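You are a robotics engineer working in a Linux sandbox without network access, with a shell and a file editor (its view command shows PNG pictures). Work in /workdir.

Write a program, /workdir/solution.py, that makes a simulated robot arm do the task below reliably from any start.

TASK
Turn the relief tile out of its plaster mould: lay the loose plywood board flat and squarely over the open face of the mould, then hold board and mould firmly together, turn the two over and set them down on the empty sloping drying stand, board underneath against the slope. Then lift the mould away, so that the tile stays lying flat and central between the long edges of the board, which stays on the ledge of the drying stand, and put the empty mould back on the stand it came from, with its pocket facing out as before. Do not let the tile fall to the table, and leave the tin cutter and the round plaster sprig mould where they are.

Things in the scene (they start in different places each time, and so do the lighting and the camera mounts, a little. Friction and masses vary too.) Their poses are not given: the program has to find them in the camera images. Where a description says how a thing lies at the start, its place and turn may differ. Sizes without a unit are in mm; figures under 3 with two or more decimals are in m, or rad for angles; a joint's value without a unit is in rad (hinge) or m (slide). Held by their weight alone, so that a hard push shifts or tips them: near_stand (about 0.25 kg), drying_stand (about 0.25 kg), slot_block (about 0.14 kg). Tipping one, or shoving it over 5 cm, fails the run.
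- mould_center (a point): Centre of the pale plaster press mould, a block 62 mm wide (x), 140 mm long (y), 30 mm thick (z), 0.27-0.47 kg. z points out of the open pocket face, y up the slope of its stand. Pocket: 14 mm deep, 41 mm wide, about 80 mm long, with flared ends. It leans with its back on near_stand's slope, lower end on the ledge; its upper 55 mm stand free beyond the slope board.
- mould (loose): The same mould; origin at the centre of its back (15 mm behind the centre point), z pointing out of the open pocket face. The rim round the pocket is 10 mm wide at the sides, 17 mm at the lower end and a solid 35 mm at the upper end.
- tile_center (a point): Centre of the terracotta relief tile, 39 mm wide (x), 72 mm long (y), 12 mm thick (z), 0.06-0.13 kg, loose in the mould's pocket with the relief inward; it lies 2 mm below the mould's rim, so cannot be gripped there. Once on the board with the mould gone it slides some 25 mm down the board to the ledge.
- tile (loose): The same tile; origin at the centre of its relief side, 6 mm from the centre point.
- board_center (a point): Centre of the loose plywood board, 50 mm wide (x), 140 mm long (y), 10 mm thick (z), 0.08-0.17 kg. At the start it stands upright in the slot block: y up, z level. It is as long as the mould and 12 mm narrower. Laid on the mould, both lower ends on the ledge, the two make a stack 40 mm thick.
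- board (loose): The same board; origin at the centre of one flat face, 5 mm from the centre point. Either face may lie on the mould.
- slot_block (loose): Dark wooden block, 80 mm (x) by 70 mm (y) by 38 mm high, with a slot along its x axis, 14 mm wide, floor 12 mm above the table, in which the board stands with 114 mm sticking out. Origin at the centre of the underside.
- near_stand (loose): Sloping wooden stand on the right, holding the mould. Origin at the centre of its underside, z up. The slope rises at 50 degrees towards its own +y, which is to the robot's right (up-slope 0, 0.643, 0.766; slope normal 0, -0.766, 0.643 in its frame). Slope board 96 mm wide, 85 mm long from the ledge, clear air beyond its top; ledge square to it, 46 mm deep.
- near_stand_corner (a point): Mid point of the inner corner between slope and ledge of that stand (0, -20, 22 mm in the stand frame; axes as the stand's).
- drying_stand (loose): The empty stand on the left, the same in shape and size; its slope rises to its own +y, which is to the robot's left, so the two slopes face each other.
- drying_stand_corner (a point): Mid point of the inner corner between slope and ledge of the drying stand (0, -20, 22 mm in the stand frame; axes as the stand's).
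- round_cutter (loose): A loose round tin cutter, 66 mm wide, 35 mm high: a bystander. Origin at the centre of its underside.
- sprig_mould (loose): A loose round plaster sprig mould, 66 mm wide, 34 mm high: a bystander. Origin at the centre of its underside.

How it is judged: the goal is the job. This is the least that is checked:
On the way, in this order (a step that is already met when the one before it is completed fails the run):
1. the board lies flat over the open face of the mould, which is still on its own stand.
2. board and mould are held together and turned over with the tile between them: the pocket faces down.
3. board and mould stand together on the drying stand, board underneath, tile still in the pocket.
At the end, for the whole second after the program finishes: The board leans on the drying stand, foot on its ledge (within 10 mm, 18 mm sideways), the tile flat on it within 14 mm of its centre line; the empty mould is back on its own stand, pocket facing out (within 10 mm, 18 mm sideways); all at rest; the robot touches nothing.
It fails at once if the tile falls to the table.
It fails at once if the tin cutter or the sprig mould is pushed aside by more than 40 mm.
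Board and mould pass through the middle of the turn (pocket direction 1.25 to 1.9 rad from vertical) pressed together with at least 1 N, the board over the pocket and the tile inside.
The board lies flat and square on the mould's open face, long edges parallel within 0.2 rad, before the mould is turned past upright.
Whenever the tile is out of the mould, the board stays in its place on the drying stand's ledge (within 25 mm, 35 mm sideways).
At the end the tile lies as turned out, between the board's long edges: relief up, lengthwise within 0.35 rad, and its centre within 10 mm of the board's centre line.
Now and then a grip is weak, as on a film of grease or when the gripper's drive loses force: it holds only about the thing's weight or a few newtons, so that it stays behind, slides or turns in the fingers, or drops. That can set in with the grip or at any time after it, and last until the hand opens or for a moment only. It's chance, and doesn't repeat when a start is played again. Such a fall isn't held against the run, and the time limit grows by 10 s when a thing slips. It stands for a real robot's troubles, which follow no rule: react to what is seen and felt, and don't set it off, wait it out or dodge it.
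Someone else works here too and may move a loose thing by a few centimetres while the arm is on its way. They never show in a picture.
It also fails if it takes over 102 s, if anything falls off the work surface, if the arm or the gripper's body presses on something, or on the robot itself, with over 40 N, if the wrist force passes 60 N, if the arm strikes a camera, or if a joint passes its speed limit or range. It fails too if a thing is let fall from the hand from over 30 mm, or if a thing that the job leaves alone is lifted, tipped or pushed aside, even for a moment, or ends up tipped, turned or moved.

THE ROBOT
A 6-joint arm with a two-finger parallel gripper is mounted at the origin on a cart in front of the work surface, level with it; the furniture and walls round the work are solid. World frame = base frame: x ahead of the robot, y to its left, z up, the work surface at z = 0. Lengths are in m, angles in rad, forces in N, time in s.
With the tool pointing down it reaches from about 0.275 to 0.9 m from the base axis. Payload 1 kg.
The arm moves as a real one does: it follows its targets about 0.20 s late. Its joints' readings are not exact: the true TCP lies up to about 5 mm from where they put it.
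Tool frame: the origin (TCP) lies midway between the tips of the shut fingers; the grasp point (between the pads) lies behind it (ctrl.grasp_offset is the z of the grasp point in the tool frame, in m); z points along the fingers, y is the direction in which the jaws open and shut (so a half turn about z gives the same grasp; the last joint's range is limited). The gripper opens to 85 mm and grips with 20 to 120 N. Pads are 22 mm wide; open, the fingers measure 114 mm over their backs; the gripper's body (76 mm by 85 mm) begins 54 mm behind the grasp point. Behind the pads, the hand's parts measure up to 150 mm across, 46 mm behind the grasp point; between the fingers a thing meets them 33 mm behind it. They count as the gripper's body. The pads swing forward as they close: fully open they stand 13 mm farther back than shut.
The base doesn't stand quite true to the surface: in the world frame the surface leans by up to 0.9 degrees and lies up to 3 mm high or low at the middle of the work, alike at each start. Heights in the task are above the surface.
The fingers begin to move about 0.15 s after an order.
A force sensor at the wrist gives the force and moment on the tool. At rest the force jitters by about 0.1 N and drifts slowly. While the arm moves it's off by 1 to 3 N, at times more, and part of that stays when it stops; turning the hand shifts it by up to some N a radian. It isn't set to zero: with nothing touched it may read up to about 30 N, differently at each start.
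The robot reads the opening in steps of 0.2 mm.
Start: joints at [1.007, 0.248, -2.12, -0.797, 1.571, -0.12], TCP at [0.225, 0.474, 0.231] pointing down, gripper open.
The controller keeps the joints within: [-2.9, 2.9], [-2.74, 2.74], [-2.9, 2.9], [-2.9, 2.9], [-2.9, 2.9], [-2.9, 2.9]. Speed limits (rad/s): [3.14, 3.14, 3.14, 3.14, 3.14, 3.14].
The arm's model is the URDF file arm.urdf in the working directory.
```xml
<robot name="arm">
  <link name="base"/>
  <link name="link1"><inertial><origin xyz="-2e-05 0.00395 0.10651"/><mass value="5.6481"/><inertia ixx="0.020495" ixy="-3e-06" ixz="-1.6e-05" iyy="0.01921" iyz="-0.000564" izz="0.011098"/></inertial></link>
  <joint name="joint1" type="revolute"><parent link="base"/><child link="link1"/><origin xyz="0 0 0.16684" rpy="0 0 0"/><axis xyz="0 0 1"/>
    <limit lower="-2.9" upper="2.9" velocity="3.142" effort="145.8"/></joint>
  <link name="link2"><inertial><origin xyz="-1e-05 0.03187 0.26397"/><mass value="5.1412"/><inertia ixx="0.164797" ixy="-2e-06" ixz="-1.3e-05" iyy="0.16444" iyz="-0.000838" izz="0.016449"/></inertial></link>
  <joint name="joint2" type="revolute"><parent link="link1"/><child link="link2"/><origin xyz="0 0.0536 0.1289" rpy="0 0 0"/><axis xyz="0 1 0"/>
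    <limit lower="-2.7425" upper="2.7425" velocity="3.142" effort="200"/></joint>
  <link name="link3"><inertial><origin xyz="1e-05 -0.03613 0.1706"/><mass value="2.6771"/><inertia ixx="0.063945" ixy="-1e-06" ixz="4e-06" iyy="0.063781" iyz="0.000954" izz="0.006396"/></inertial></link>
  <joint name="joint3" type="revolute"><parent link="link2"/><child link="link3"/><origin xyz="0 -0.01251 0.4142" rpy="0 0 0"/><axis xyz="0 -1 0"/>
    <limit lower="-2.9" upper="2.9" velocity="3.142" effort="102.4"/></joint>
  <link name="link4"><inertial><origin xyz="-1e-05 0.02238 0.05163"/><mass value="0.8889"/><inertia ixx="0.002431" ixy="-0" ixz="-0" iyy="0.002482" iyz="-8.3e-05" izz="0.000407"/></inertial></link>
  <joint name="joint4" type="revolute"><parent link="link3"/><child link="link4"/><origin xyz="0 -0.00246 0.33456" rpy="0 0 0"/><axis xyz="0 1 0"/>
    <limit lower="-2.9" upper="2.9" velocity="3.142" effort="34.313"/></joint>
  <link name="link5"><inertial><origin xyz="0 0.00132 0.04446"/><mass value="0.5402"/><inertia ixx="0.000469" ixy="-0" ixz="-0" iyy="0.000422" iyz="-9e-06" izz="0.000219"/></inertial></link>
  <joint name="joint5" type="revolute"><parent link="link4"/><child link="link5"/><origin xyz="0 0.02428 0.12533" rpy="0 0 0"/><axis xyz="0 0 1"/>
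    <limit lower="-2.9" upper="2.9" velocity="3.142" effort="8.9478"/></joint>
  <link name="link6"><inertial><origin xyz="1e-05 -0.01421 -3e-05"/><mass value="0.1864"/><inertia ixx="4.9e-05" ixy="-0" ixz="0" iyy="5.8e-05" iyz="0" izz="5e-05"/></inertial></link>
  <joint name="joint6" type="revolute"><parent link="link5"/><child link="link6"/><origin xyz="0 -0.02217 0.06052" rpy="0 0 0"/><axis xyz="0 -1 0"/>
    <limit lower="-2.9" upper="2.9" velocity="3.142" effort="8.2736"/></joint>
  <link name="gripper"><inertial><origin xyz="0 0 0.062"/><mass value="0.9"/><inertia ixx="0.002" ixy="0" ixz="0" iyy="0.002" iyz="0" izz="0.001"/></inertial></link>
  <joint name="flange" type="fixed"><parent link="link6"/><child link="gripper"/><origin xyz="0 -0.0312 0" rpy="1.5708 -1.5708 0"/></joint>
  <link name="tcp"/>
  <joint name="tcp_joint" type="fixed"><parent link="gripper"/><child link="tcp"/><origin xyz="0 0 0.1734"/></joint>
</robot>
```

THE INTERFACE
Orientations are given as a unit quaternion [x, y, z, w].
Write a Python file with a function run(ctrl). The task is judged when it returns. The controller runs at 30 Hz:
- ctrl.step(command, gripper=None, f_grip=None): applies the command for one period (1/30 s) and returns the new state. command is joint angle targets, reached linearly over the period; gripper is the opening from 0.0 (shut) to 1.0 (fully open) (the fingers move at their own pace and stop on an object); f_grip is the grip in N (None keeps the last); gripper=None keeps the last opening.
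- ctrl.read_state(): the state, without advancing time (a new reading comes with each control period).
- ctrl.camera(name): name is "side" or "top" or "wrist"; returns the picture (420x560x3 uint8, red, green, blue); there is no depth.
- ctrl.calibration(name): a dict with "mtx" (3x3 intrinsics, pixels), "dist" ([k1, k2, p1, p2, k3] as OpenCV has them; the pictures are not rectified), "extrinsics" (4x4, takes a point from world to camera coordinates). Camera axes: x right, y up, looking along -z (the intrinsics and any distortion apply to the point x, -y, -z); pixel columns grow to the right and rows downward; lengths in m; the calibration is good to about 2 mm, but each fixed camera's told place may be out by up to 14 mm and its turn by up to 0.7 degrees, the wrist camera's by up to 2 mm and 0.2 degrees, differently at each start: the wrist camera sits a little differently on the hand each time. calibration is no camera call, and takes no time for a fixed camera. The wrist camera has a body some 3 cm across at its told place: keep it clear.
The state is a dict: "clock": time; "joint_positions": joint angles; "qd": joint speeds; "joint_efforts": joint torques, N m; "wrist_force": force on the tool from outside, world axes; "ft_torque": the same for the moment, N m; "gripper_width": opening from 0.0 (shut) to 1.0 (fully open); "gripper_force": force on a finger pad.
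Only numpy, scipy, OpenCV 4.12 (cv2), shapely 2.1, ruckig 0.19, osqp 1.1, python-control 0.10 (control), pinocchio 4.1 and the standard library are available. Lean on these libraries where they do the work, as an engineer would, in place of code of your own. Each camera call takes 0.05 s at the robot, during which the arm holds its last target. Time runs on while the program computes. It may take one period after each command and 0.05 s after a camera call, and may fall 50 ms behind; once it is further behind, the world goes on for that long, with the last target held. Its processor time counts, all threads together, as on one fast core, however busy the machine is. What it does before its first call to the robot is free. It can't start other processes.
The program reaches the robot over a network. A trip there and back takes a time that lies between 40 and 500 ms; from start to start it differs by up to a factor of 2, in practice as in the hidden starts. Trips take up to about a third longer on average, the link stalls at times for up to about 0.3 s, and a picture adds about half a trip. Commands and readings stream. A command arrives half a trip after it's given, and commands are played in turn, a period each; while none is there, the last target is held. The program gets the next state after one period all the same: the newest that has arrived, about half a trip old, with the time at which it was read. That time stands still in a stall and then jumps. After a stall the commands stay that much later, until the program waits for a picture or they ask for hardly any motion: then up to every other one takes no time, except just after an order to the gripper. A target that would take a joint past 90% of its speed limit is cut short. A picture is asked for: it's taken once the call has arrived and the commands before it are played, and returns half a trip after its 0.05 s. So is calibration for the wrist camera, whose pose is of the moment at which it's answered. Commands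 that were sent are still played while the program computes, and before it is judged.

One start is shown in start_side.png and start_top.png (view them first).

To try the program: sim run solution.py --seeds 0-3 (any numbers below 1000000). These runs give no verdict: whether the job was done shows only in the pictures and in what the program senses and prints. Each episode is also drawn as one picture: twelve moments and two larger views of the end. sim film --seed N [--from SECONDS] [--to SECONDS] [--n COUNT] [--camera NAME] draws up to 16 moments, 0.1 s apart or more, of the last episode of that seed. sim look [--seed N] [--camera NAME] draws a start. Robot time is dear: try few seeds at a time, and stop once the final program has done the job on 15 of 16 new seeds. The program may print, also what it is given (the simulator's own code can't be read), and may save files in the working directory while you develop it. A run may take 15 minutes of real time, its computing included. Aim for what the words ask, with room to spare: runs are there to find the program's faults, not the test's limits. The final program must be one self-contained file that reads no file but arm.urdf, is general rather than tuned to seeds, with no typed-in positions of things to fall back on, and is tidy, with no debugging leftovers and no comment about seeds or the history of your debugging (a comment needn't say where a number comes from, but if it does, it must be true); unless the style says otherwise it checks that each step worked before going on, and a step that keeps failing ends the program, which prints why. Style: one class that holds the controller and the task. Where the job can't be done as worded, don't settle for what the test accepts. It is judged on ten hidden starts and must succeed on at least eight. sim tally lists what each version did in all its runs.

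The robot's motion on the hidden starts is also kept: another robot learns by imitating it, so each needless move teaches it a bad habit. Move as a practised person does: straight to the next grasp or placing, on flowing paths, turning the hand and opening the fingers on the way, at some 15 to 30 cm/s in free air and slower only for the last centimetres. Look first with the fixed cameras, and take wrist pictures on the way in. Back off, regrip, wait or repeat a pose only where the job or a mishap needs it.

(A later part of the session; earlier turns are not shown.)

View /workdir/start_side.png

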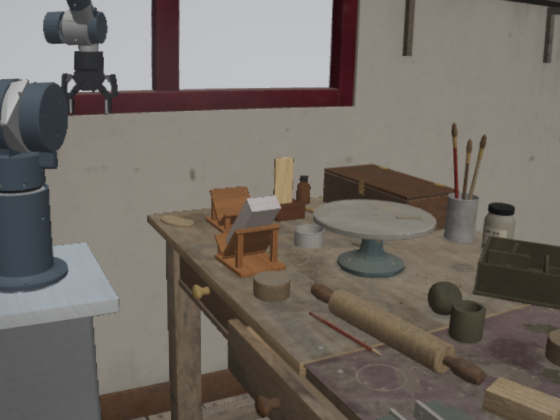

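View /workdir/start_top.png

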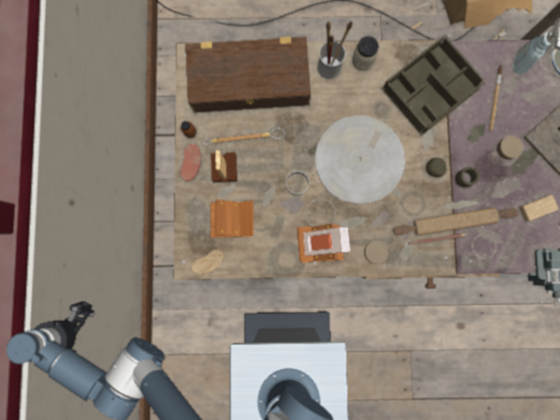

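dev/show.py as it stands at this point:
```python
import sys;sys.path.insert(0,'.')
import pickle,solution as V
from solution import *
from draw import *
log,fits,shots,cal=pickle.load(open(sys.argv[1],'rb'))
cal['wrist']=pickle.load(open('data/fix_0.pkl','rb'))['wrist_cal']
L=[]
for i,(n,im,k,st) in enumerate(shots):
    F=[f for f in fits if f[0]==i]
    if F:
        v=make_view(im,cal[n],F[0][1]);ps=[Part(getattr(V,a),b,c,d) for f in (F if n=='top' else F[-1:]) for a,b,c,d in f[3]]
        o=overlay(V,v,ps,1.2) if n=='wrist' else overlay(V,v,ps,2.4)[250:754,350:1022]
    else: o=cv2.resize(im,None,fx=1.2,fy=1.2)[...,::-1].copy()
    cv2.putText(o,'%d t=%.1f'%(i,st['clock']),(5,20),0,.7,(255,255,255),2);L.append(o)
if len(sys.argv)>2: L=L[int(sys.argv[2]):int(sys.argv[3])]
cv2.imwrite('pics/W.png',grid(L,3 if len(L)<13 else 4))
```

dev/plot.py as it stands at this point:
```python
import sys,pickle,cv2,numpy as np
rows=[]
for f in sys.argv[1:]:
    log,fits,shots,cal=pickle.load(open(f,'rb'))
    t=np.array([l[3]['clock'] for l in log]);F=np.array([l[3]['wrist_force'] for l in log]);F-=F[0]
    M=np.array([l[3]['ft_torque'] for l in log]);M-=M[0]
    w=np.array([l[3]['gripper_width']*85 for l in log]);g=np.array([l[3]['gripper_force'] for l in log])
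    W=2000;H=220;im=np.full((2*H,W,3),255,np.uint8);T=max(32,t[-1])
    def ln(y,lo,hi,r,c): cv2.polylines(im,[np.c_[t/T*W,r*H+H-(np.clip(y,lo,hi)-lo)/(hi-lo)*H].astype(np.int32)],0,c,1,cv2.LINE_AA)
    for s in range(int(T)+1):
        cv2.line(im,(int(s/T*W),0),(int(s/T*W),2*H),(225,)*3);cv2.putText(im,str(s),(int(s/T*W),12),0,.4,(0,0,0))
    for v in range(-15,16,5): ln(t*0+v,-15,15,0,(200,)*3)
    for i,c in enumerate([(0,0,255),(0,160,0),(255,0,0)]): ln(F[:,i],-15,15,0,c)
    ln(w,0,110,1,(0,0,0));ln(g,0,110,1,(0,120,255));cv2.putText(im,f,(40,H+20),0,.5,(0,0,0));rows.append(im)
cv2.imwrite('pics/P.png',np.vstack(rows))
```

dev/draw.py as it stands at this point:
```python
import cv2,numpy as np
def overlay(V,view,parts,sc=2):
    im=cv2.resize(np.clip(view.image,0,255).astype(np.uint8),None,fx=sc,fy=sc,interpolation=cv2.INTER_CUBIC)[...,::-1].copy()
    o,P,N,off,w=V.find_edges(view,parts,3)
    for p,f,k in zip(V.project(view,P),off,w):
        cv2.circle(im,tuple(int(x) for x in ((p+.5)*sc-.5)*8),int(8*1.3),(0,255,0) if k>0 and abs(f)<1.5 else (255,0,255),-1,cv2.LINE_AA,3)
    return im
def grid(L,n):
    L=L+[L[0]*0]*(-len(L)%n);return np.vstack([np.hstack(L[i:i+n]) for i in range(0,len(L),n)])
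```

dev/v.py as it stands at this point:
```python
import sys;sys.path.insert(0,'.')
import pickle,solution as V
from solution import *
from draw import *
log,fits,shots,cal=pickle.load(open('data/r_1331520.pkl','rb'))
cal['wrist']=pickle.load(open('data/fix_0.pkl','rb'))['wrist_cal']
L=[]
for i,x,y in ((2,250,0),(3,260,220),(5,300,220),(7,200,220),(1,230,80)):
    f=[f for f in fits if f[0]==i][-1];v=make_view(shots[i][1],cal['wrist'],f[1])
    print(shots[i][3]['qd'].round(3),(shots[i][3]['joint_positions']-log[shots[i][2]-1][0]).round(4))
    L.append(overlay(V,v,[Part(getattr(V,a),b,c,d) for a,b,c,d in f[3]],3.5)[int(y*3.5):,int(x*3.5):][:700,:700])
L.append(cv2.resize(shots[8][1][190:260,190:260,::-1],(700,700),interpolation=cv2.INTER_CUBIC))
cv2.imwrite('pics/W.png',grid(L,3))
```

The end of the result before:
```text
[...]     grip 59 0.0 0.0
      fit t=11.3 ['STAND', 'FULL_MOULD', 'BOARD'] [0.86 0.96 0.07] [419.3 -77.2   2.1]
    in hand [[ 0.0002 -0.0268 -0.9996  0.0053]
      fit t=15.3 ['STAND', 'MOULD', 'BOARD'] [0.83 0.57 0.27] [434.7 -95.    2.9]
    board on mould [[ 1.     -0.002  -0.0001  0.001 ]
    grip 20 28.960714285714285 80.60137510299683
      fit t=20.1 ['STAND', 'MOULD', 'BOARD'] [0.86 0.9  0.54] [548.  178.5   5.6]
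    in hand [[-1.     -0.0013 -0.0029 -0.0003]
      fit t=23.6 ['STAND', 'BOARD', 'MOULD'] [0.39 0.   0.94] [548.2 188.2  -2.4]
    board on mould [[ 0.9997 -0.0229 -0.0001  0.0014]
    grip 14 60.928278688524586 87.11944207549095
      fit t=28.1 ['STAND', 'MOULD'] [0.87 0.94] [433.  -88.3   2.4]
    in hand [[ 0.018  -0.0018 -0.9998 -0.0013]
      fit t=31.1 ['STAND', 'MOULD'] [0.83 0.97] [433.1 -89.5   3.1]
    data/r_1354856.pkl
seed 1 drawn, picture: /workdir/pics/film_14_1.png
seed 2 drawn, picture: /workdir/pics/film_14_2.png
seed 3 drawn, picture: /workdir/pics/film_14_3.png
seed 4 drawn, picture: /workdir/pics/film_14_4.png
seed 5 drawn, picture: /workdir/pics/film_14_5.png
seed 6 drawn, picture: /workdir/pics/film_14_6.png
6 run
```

```bash
cd /workdir; python dev/show.py data/r_1354856.pkl; python dev/plot.py data/r_1334220.pkl data/r_1359910.pkl data/r_1360653.pkl data/r_1312753.pkl data/r_1344934.pkl
```

View /workdir/pics/W.png

View /workdir/pics/P.png

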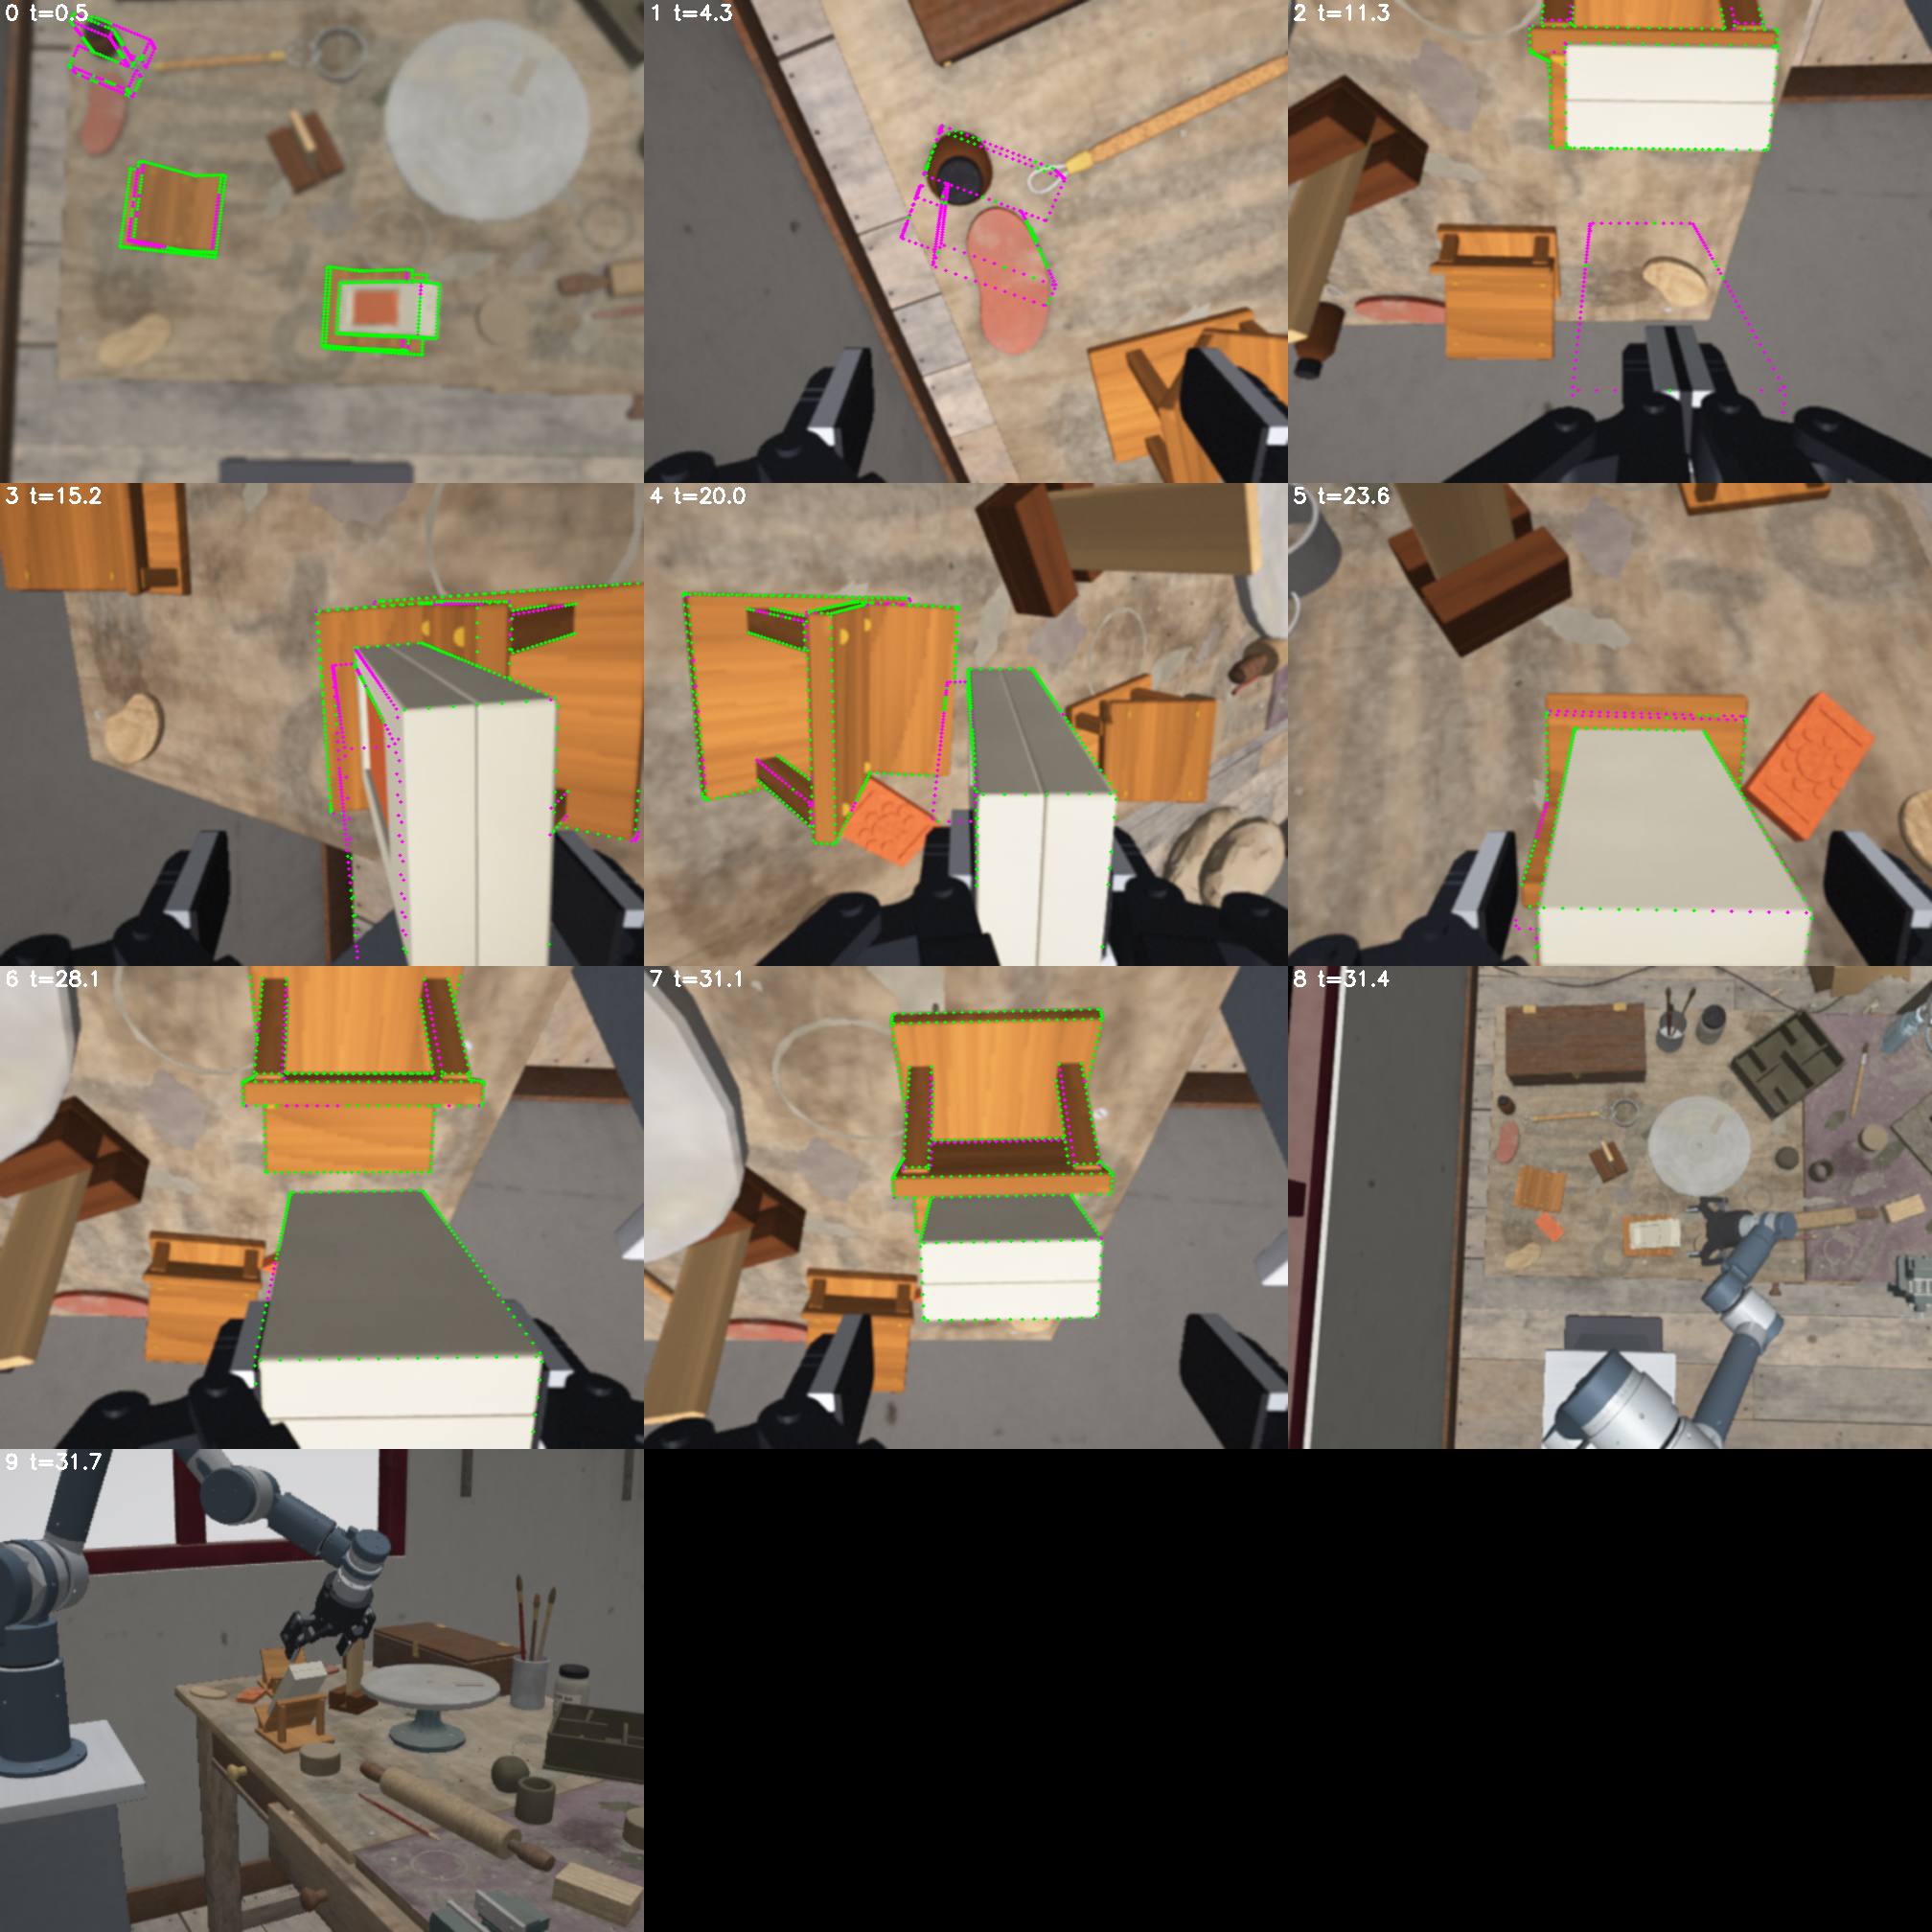

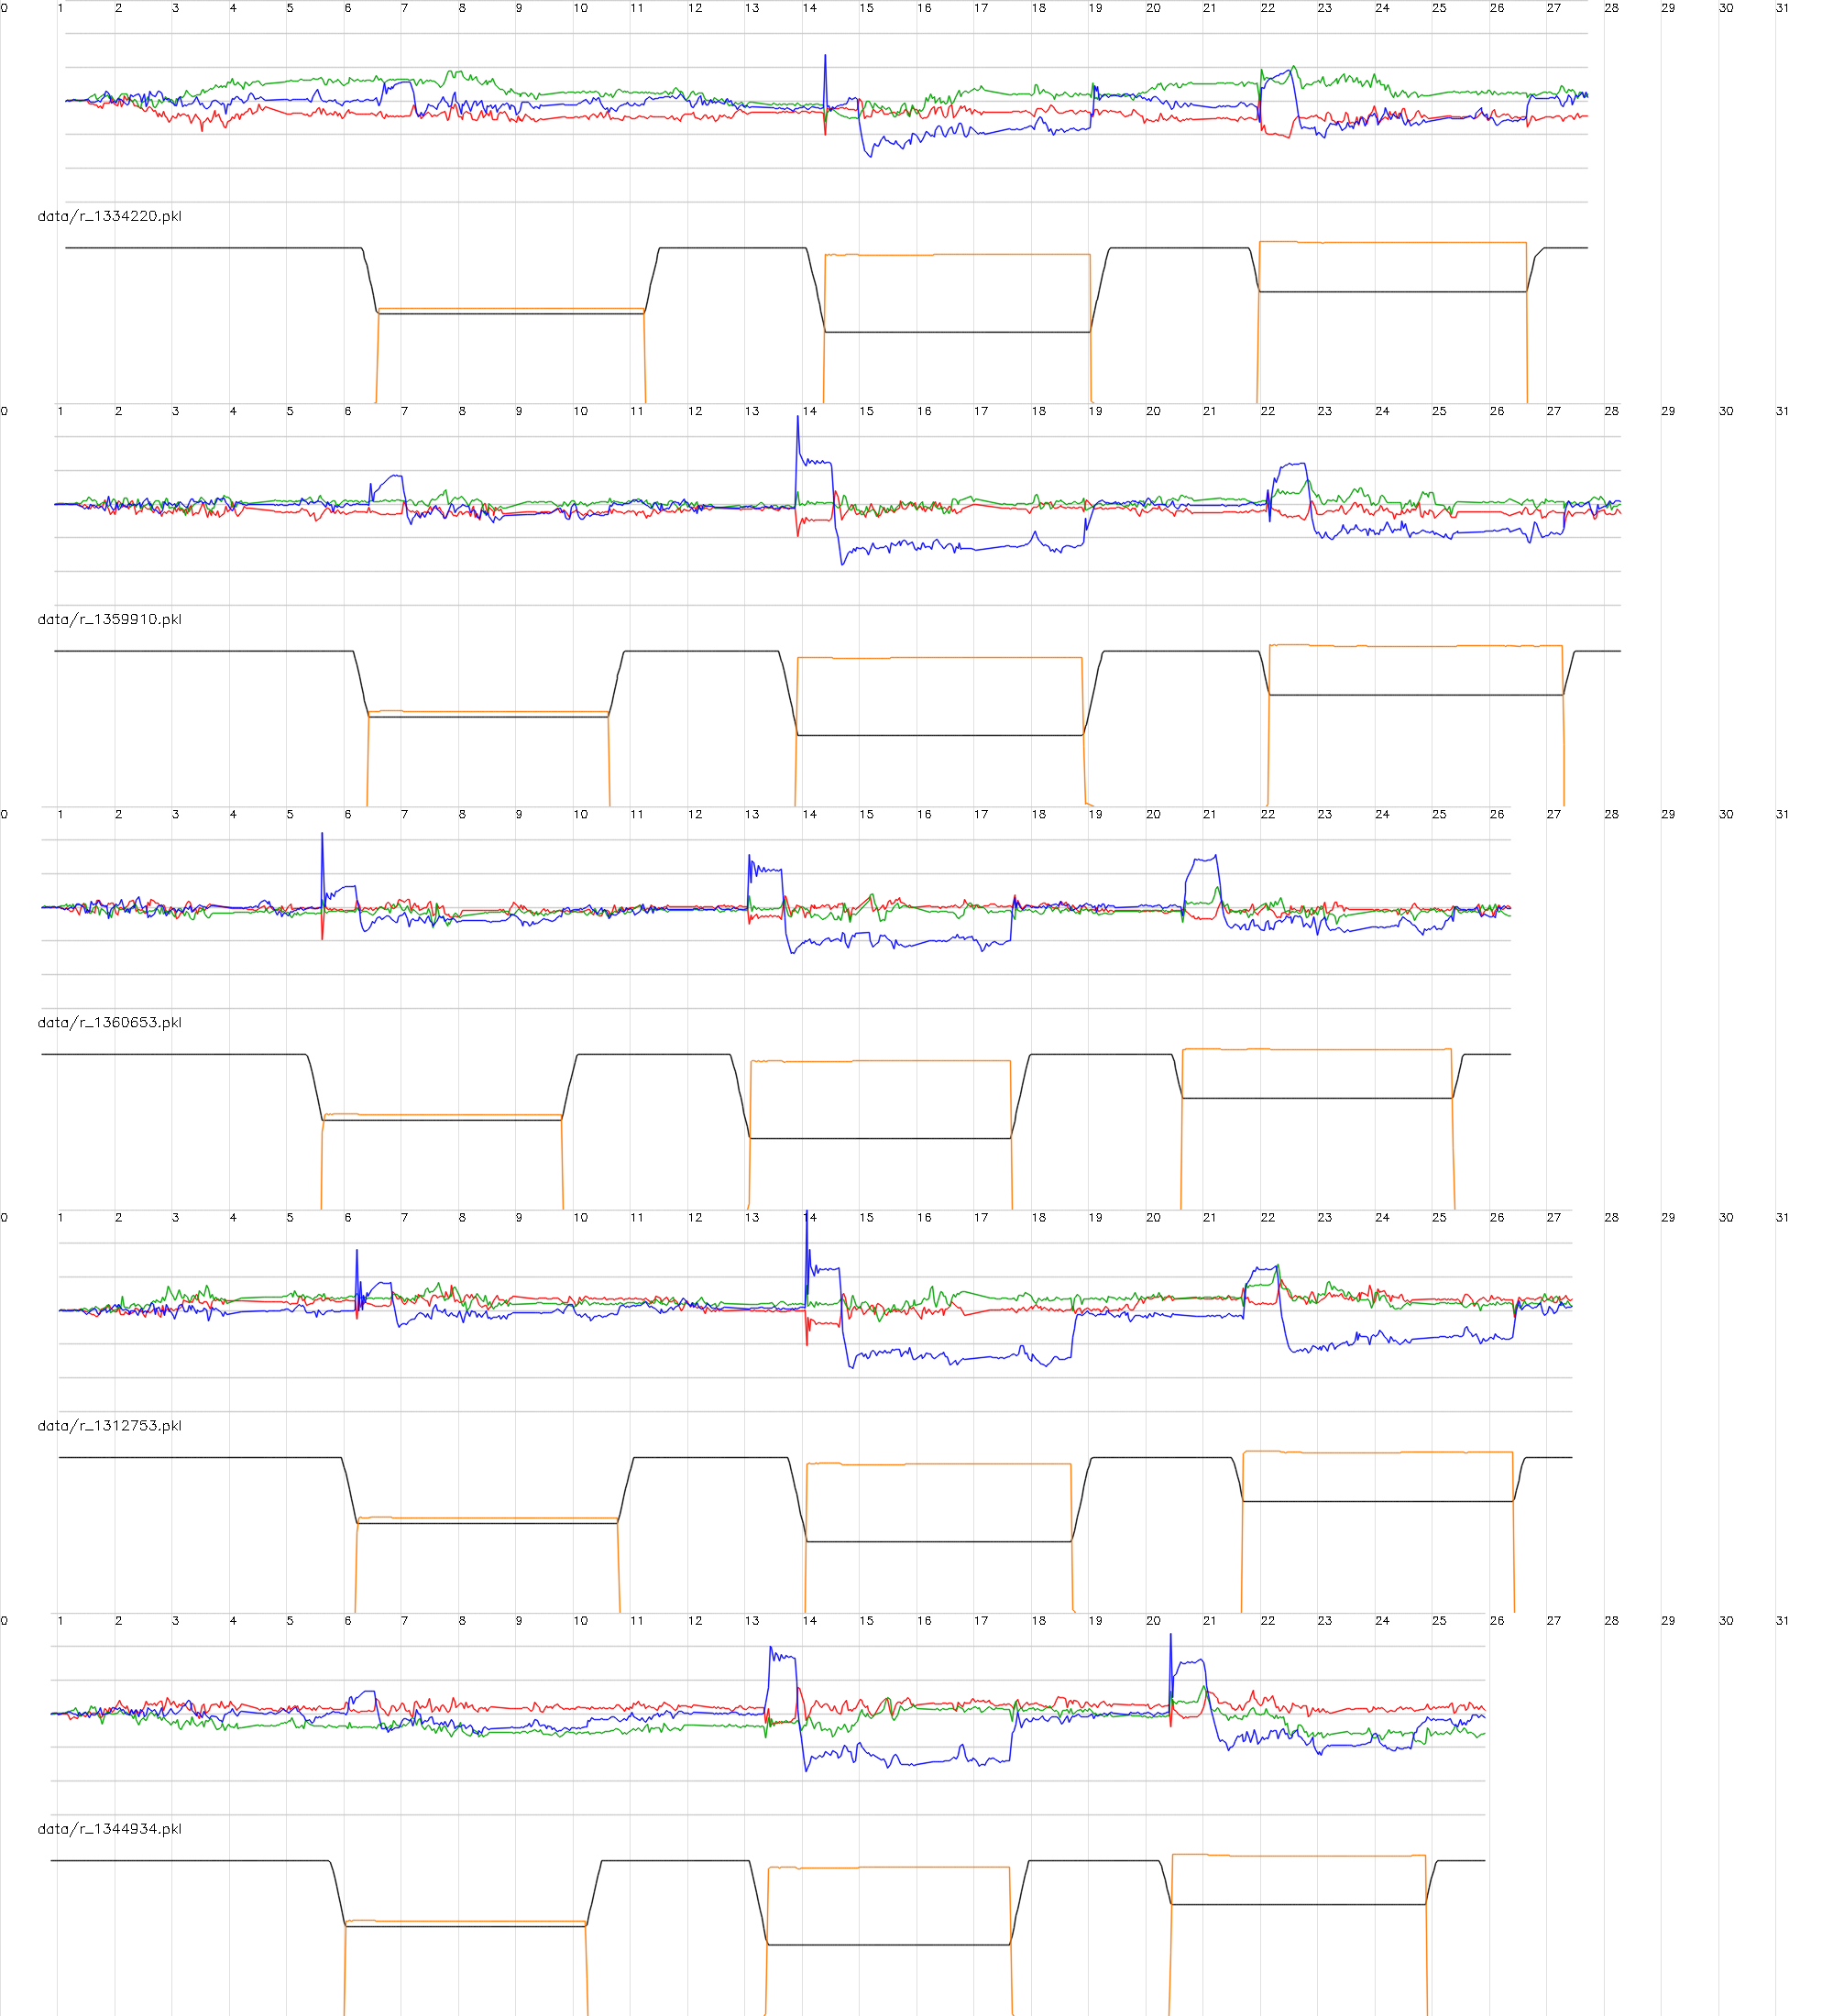

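```bash
cd /workdir; mkdir -p data/tops; time (for i in $(seq 6 45); do sim look --seed $i --camera top >/dev/null; mv pics/look_$i.png data/tops/$i.png; done)
cat > dev/v.py <<'E'
import cv2,numpy as np,pickle
from draw import grid
L=[cv2.imread(f'data/tops/{i}.png') for i in range(6,46)]
print(L[0].shape)
log,fits,shots,cal=pickle.load(open('data/r_1354856.pkl','rb'))
print(np.abs(shots[0][1][...,::-1].astype(int)-L[0]).mean())
cv2.imwrite('pics/W.png',grid([cv2.resize(l[110:300,160:410],None,fx=1.15,fy=1.15) for l in L],7))
E
python dev/v.py
```

View /workdir/pics/W.png

```text
mv: cannot stat 'pics/look_6.png': No such file or directory
mv: cannot stat 'pics/look_7.png': No such file or directory
mv: cannot stat 'pics/look_8.png': No such file or directory
mv: cannot stat 'pics/look_9.png': No such file or directory
mv: cannot stat 'pics/look_10.png': No such file or directory
mv: cannot stat 'pics/look_11.png': No such file or directory
mv: cannot stat 'pics/look_12.png': No such file or directory
mv: cannot stat 'pics/look_13.png': No such file or directory
mv: cannot stat 'pics/look_14.png': No such file or directory
mv: cannot stat 'pics/look_15.png': No such file or directory
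mv: cannot stat 'pics/look_16.png': No such file or directory
mv: cannot stat 'pics/look_17.png': No such file or directory
mv: cannot stat 'pics/look_18.png': No such file or directory
mv: cannot stat 'pics/look_19.png': No such file or directory
mv: cannot stat 'pics/look_20.png': No such file or directory
mv: cannot stat 'pics/look_21.png': No such file or directory
mv: cannot stat 'pics/look_22.png': No such file or directory
mv: cannot stat 'pics/look_23.png': No such file or directory
mv: cannot stat 'pics/look_24.png': No such file or directory
mv: cannot stat 'pics/look_25.png': No such file or directory
mv: cannot stat 'pics/look_26.png': No such file or directory
mv: cannot stat 'pics/look_27.png': No such file or directory
mv: cannot stat 'pics/look_28.png': No such file or directory
mv: cannot stat 'pics/look_29.png': No such file or directory
mv: cannot stat 'pics/look_30.png': No such file or directory
mv: cannot stat 'pics/look_31.png': No such file or directory
mv: cannot stat 'pics/look_32.png': No such file or directory
mv: cannot stat 'pics/look_33.png': No such file or directory
mv: cannot stat 'pics/look_34.png': No such file or directory
mv: cannot stat 'pics/look_35.png': No such file or directory
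mv: cannot stat 'pics/look_36.png': No such file or directory
mv: cannot stat 'pics/look_37.png': No such file or directory
mv: cannot stat 'pics/look_38.png': No such file or directory
mv: cannot stat 'pics/look_39.png': No such file or directory
mv: cannot stat 'pics/look_40.png': No such file or directory
mv: cannot stat 'pics/look_41.png': No such file or directory
mv: cannot stat 'pics/look_42.png': No such file or directory
mv: cannot stat 'pics/look_43.png': No such file or directory
mv: cannot stat 'pics/look_44.png': No such file or directory
mv: cannot stat 'pics/look_45.png': No such file or directory

real	2m59.227s
user	0m2.245s
sys	0m0.908s
[ WARN:0@0.027] global loadsave.cpp:275 findDecoder imread_('data/tops/6.png'): can't open/read file: check file path/integrity
[ WARN:0@0.028] global loadsave.cpp:275 findDecoder imread_('data/tops/7.png'): can't open/read file: check file path/integrity
[ WARN:0@0.028] global loadsave.cpp:275 findDecoder imread_('data/tops/8.png'): can't open/read file: check file path/integrity
[ WARN:0@0.028] global loadsave.cpp:275 findDecoder imread_('data/tops/9.png'): can't open/read file: check file path/integrity
[ WARN:0@0.028] global loadsave.cpp:275 findDecoder imread_('data/tops/10.png'): can't open/read file: check file path/integrity
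[ WARN:0@0.028] global loadsave.cpp:275 findDecoder imread_('data/tops/11.png'): can't open/read file: check file path/integrity
[ WARN:0@0.028] global loadsave.cpp:275 findDecoder imread_('data/tops/12.png'): can't open/read file: check file path/integrity
[ WARN:0@0.028] global loadsave.cpp:275 findDecoder imread_('data/tops/13.png'): can't open/read file: check file path/integrity
[ WARN:0@0.028] global loadsave.cpp:275 findDecoder imread_('data/tops/14.png'): can't open/read file: check file path/integrity
[ WARN:0@0.028] global loadsave.cpp:275 findDecoder imread_('data/tops/15.png'): can't open/read file: check file path/integrity
[ WARN:0@0.028] global loadsave.cpp:275 findDecoder imread_('data/tops/16.png'): can't open/read file: check file path/integrity
[ WARN:0@0.028] global loadsave.cpp:275 findDecoder imread_('data/tops/17.png'): can't open/read file: check file path/integrity
[ WARN:0@0.028] global loadsave.cpp:275 findDecoder imread_('data/tops/18.png'): can't open/read file: check file path/integrity
[ WARN:0@0.028] global loadsave.cpp:275 findDecoder imread_('data/tops/19.png'): can't open/read file: check file path/integrity
[ WARN:0@0.028] global loadsave.cpp:275 findDecoder imread_('data/tops/20.png'): can't open/read file: check file path/integrity
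[ WARN:0@0.028] global loadsave.cpp:275 findDecoder imread_('data/tops/21.png'): can't open/read file: check file path/integrity
[ WARN:0@0.028] global loadsave.cpp:275 findDecoder imread_('data/tops/22.png'): can't open/read file: check file path/integrity
[ WARN:0@0.028] global loadsave.cpp:275 findDecoder imread_('data/tops/23.png'): can't open/read file: check file path/integrity
[ WARN:0@0.028] global loadsave.cpp:275 findDecoder imread_('data/tops/24.png'): can't open/read file: check file path/integrity
[ WARN:0@0.028] global loadsave.cpp:275 findDecoder imread_('data/tops/25.png'): can't open/read file: check file path/integrity
[ WARN:0@0.028] global loadsave.cpp:275 findDecoder imread_('data/tops/26.png'): can't open/read file: check file path/integrity
[ WARN:0@0.028] global loadsave.cpp:275 findDecoder imread_('data/tops/27.png'): can't open/read file: check file path/integrity
[ WARN:0@0.028] global loadsave.cpp:275 findDecoder imread_('data/tops/28.png'): can't open/read file: check file path/integrity
[ WARN:0@0.028] global loadsave.cpp:275 findDecoder imread_('data/tops/29.png'): can't open/read file: check file path/integrity
[ WARN:0@0.028] global loadsave.cpp:275 findDecoder imread_('data/tops/30.png'): can't open/read file: check file path/integrity
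[ WARN:0@0.028] global loadsave.cpp:275 findDecoder imread_('data/tops/31.png'): can't open/read file: check file path/integrity
[ WARN:0@0.028] global loadsave.cpp:275 findDecoder imread_('data/tops/32.png'): can't open/read file: check file path/integrity
[ WARN:0@0.028] global loadsave.cpp:275 findDecoder imread_('data/tops/33.png'): can't open/read file: check file path/integrity
[ WARN:0@0.028] global loadsave.cpp:275 findDecoder imread_('data/tops/34.png'): can't open/read file: check file path/integrity
[ WARN:0@0.028] global loadsave.cpp:275 findDecoder imread_('data/tops/35.png'): can't open/read file: check file path/integrity
[ WARN:0@0.028] global loadsave.cpp:275 findDecoder imread_('data/tops/36.png'): can't open/read file: check file path/integrity
[ WARN:0@0.028] global loadsave.cpp:275 findDecoder imread_('data/tops/37.png'): can't open/read file: check file path/integrity
[ WARN:0@0.028] global loadsave.cpp:275 findDecoder imread_('data/tops/38.png'): can't open/read file: check file path/integrity
[ WARN:0@0.028] global loadsave.cpp:275 findDecoder imread_('data/tops/39.png'): can't open/read file: check file path/integrity
[ WARN:0@0.028] global loadsave.cpp:275 findDecoder imread_('data/tops/40.png'): can't open/read file: check file path/integrity
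[ WARN:0@0.028] global loadsave.cpp:275 findDecoder imread_('data/tops/41.png'): can't open/read file: check file path/integrity
[ WARN:0@0.028] global loadsave.cpp:275 findDecoder imread_('data/tops/42.png'): can't open/read file: check file path/integrity
[ WARN:0@0.028] global loadsave.cpp:275 findDecoder imread_('data/tops/43.png'): can't open/read file: check file path/integrity
[ WARN:0@0.028] global loadsave.cpp:275 findDecoder imread_('data/tops/44.png'): can't open/read file: check file path/integrity
[ WARN:0@0.028] global loadsave.cpp:275 findDecoder imread_('data/tops/45.png'): can't open/read file: check file path/integrity
Traceback (most recent call last):
  File "/workdir/dev/v.py", line 4, in <module>
    print(L[0].shape)
          ^^^^^^^^^^
AttributeError: 'NoneType' object has no attribute 'shape'
```

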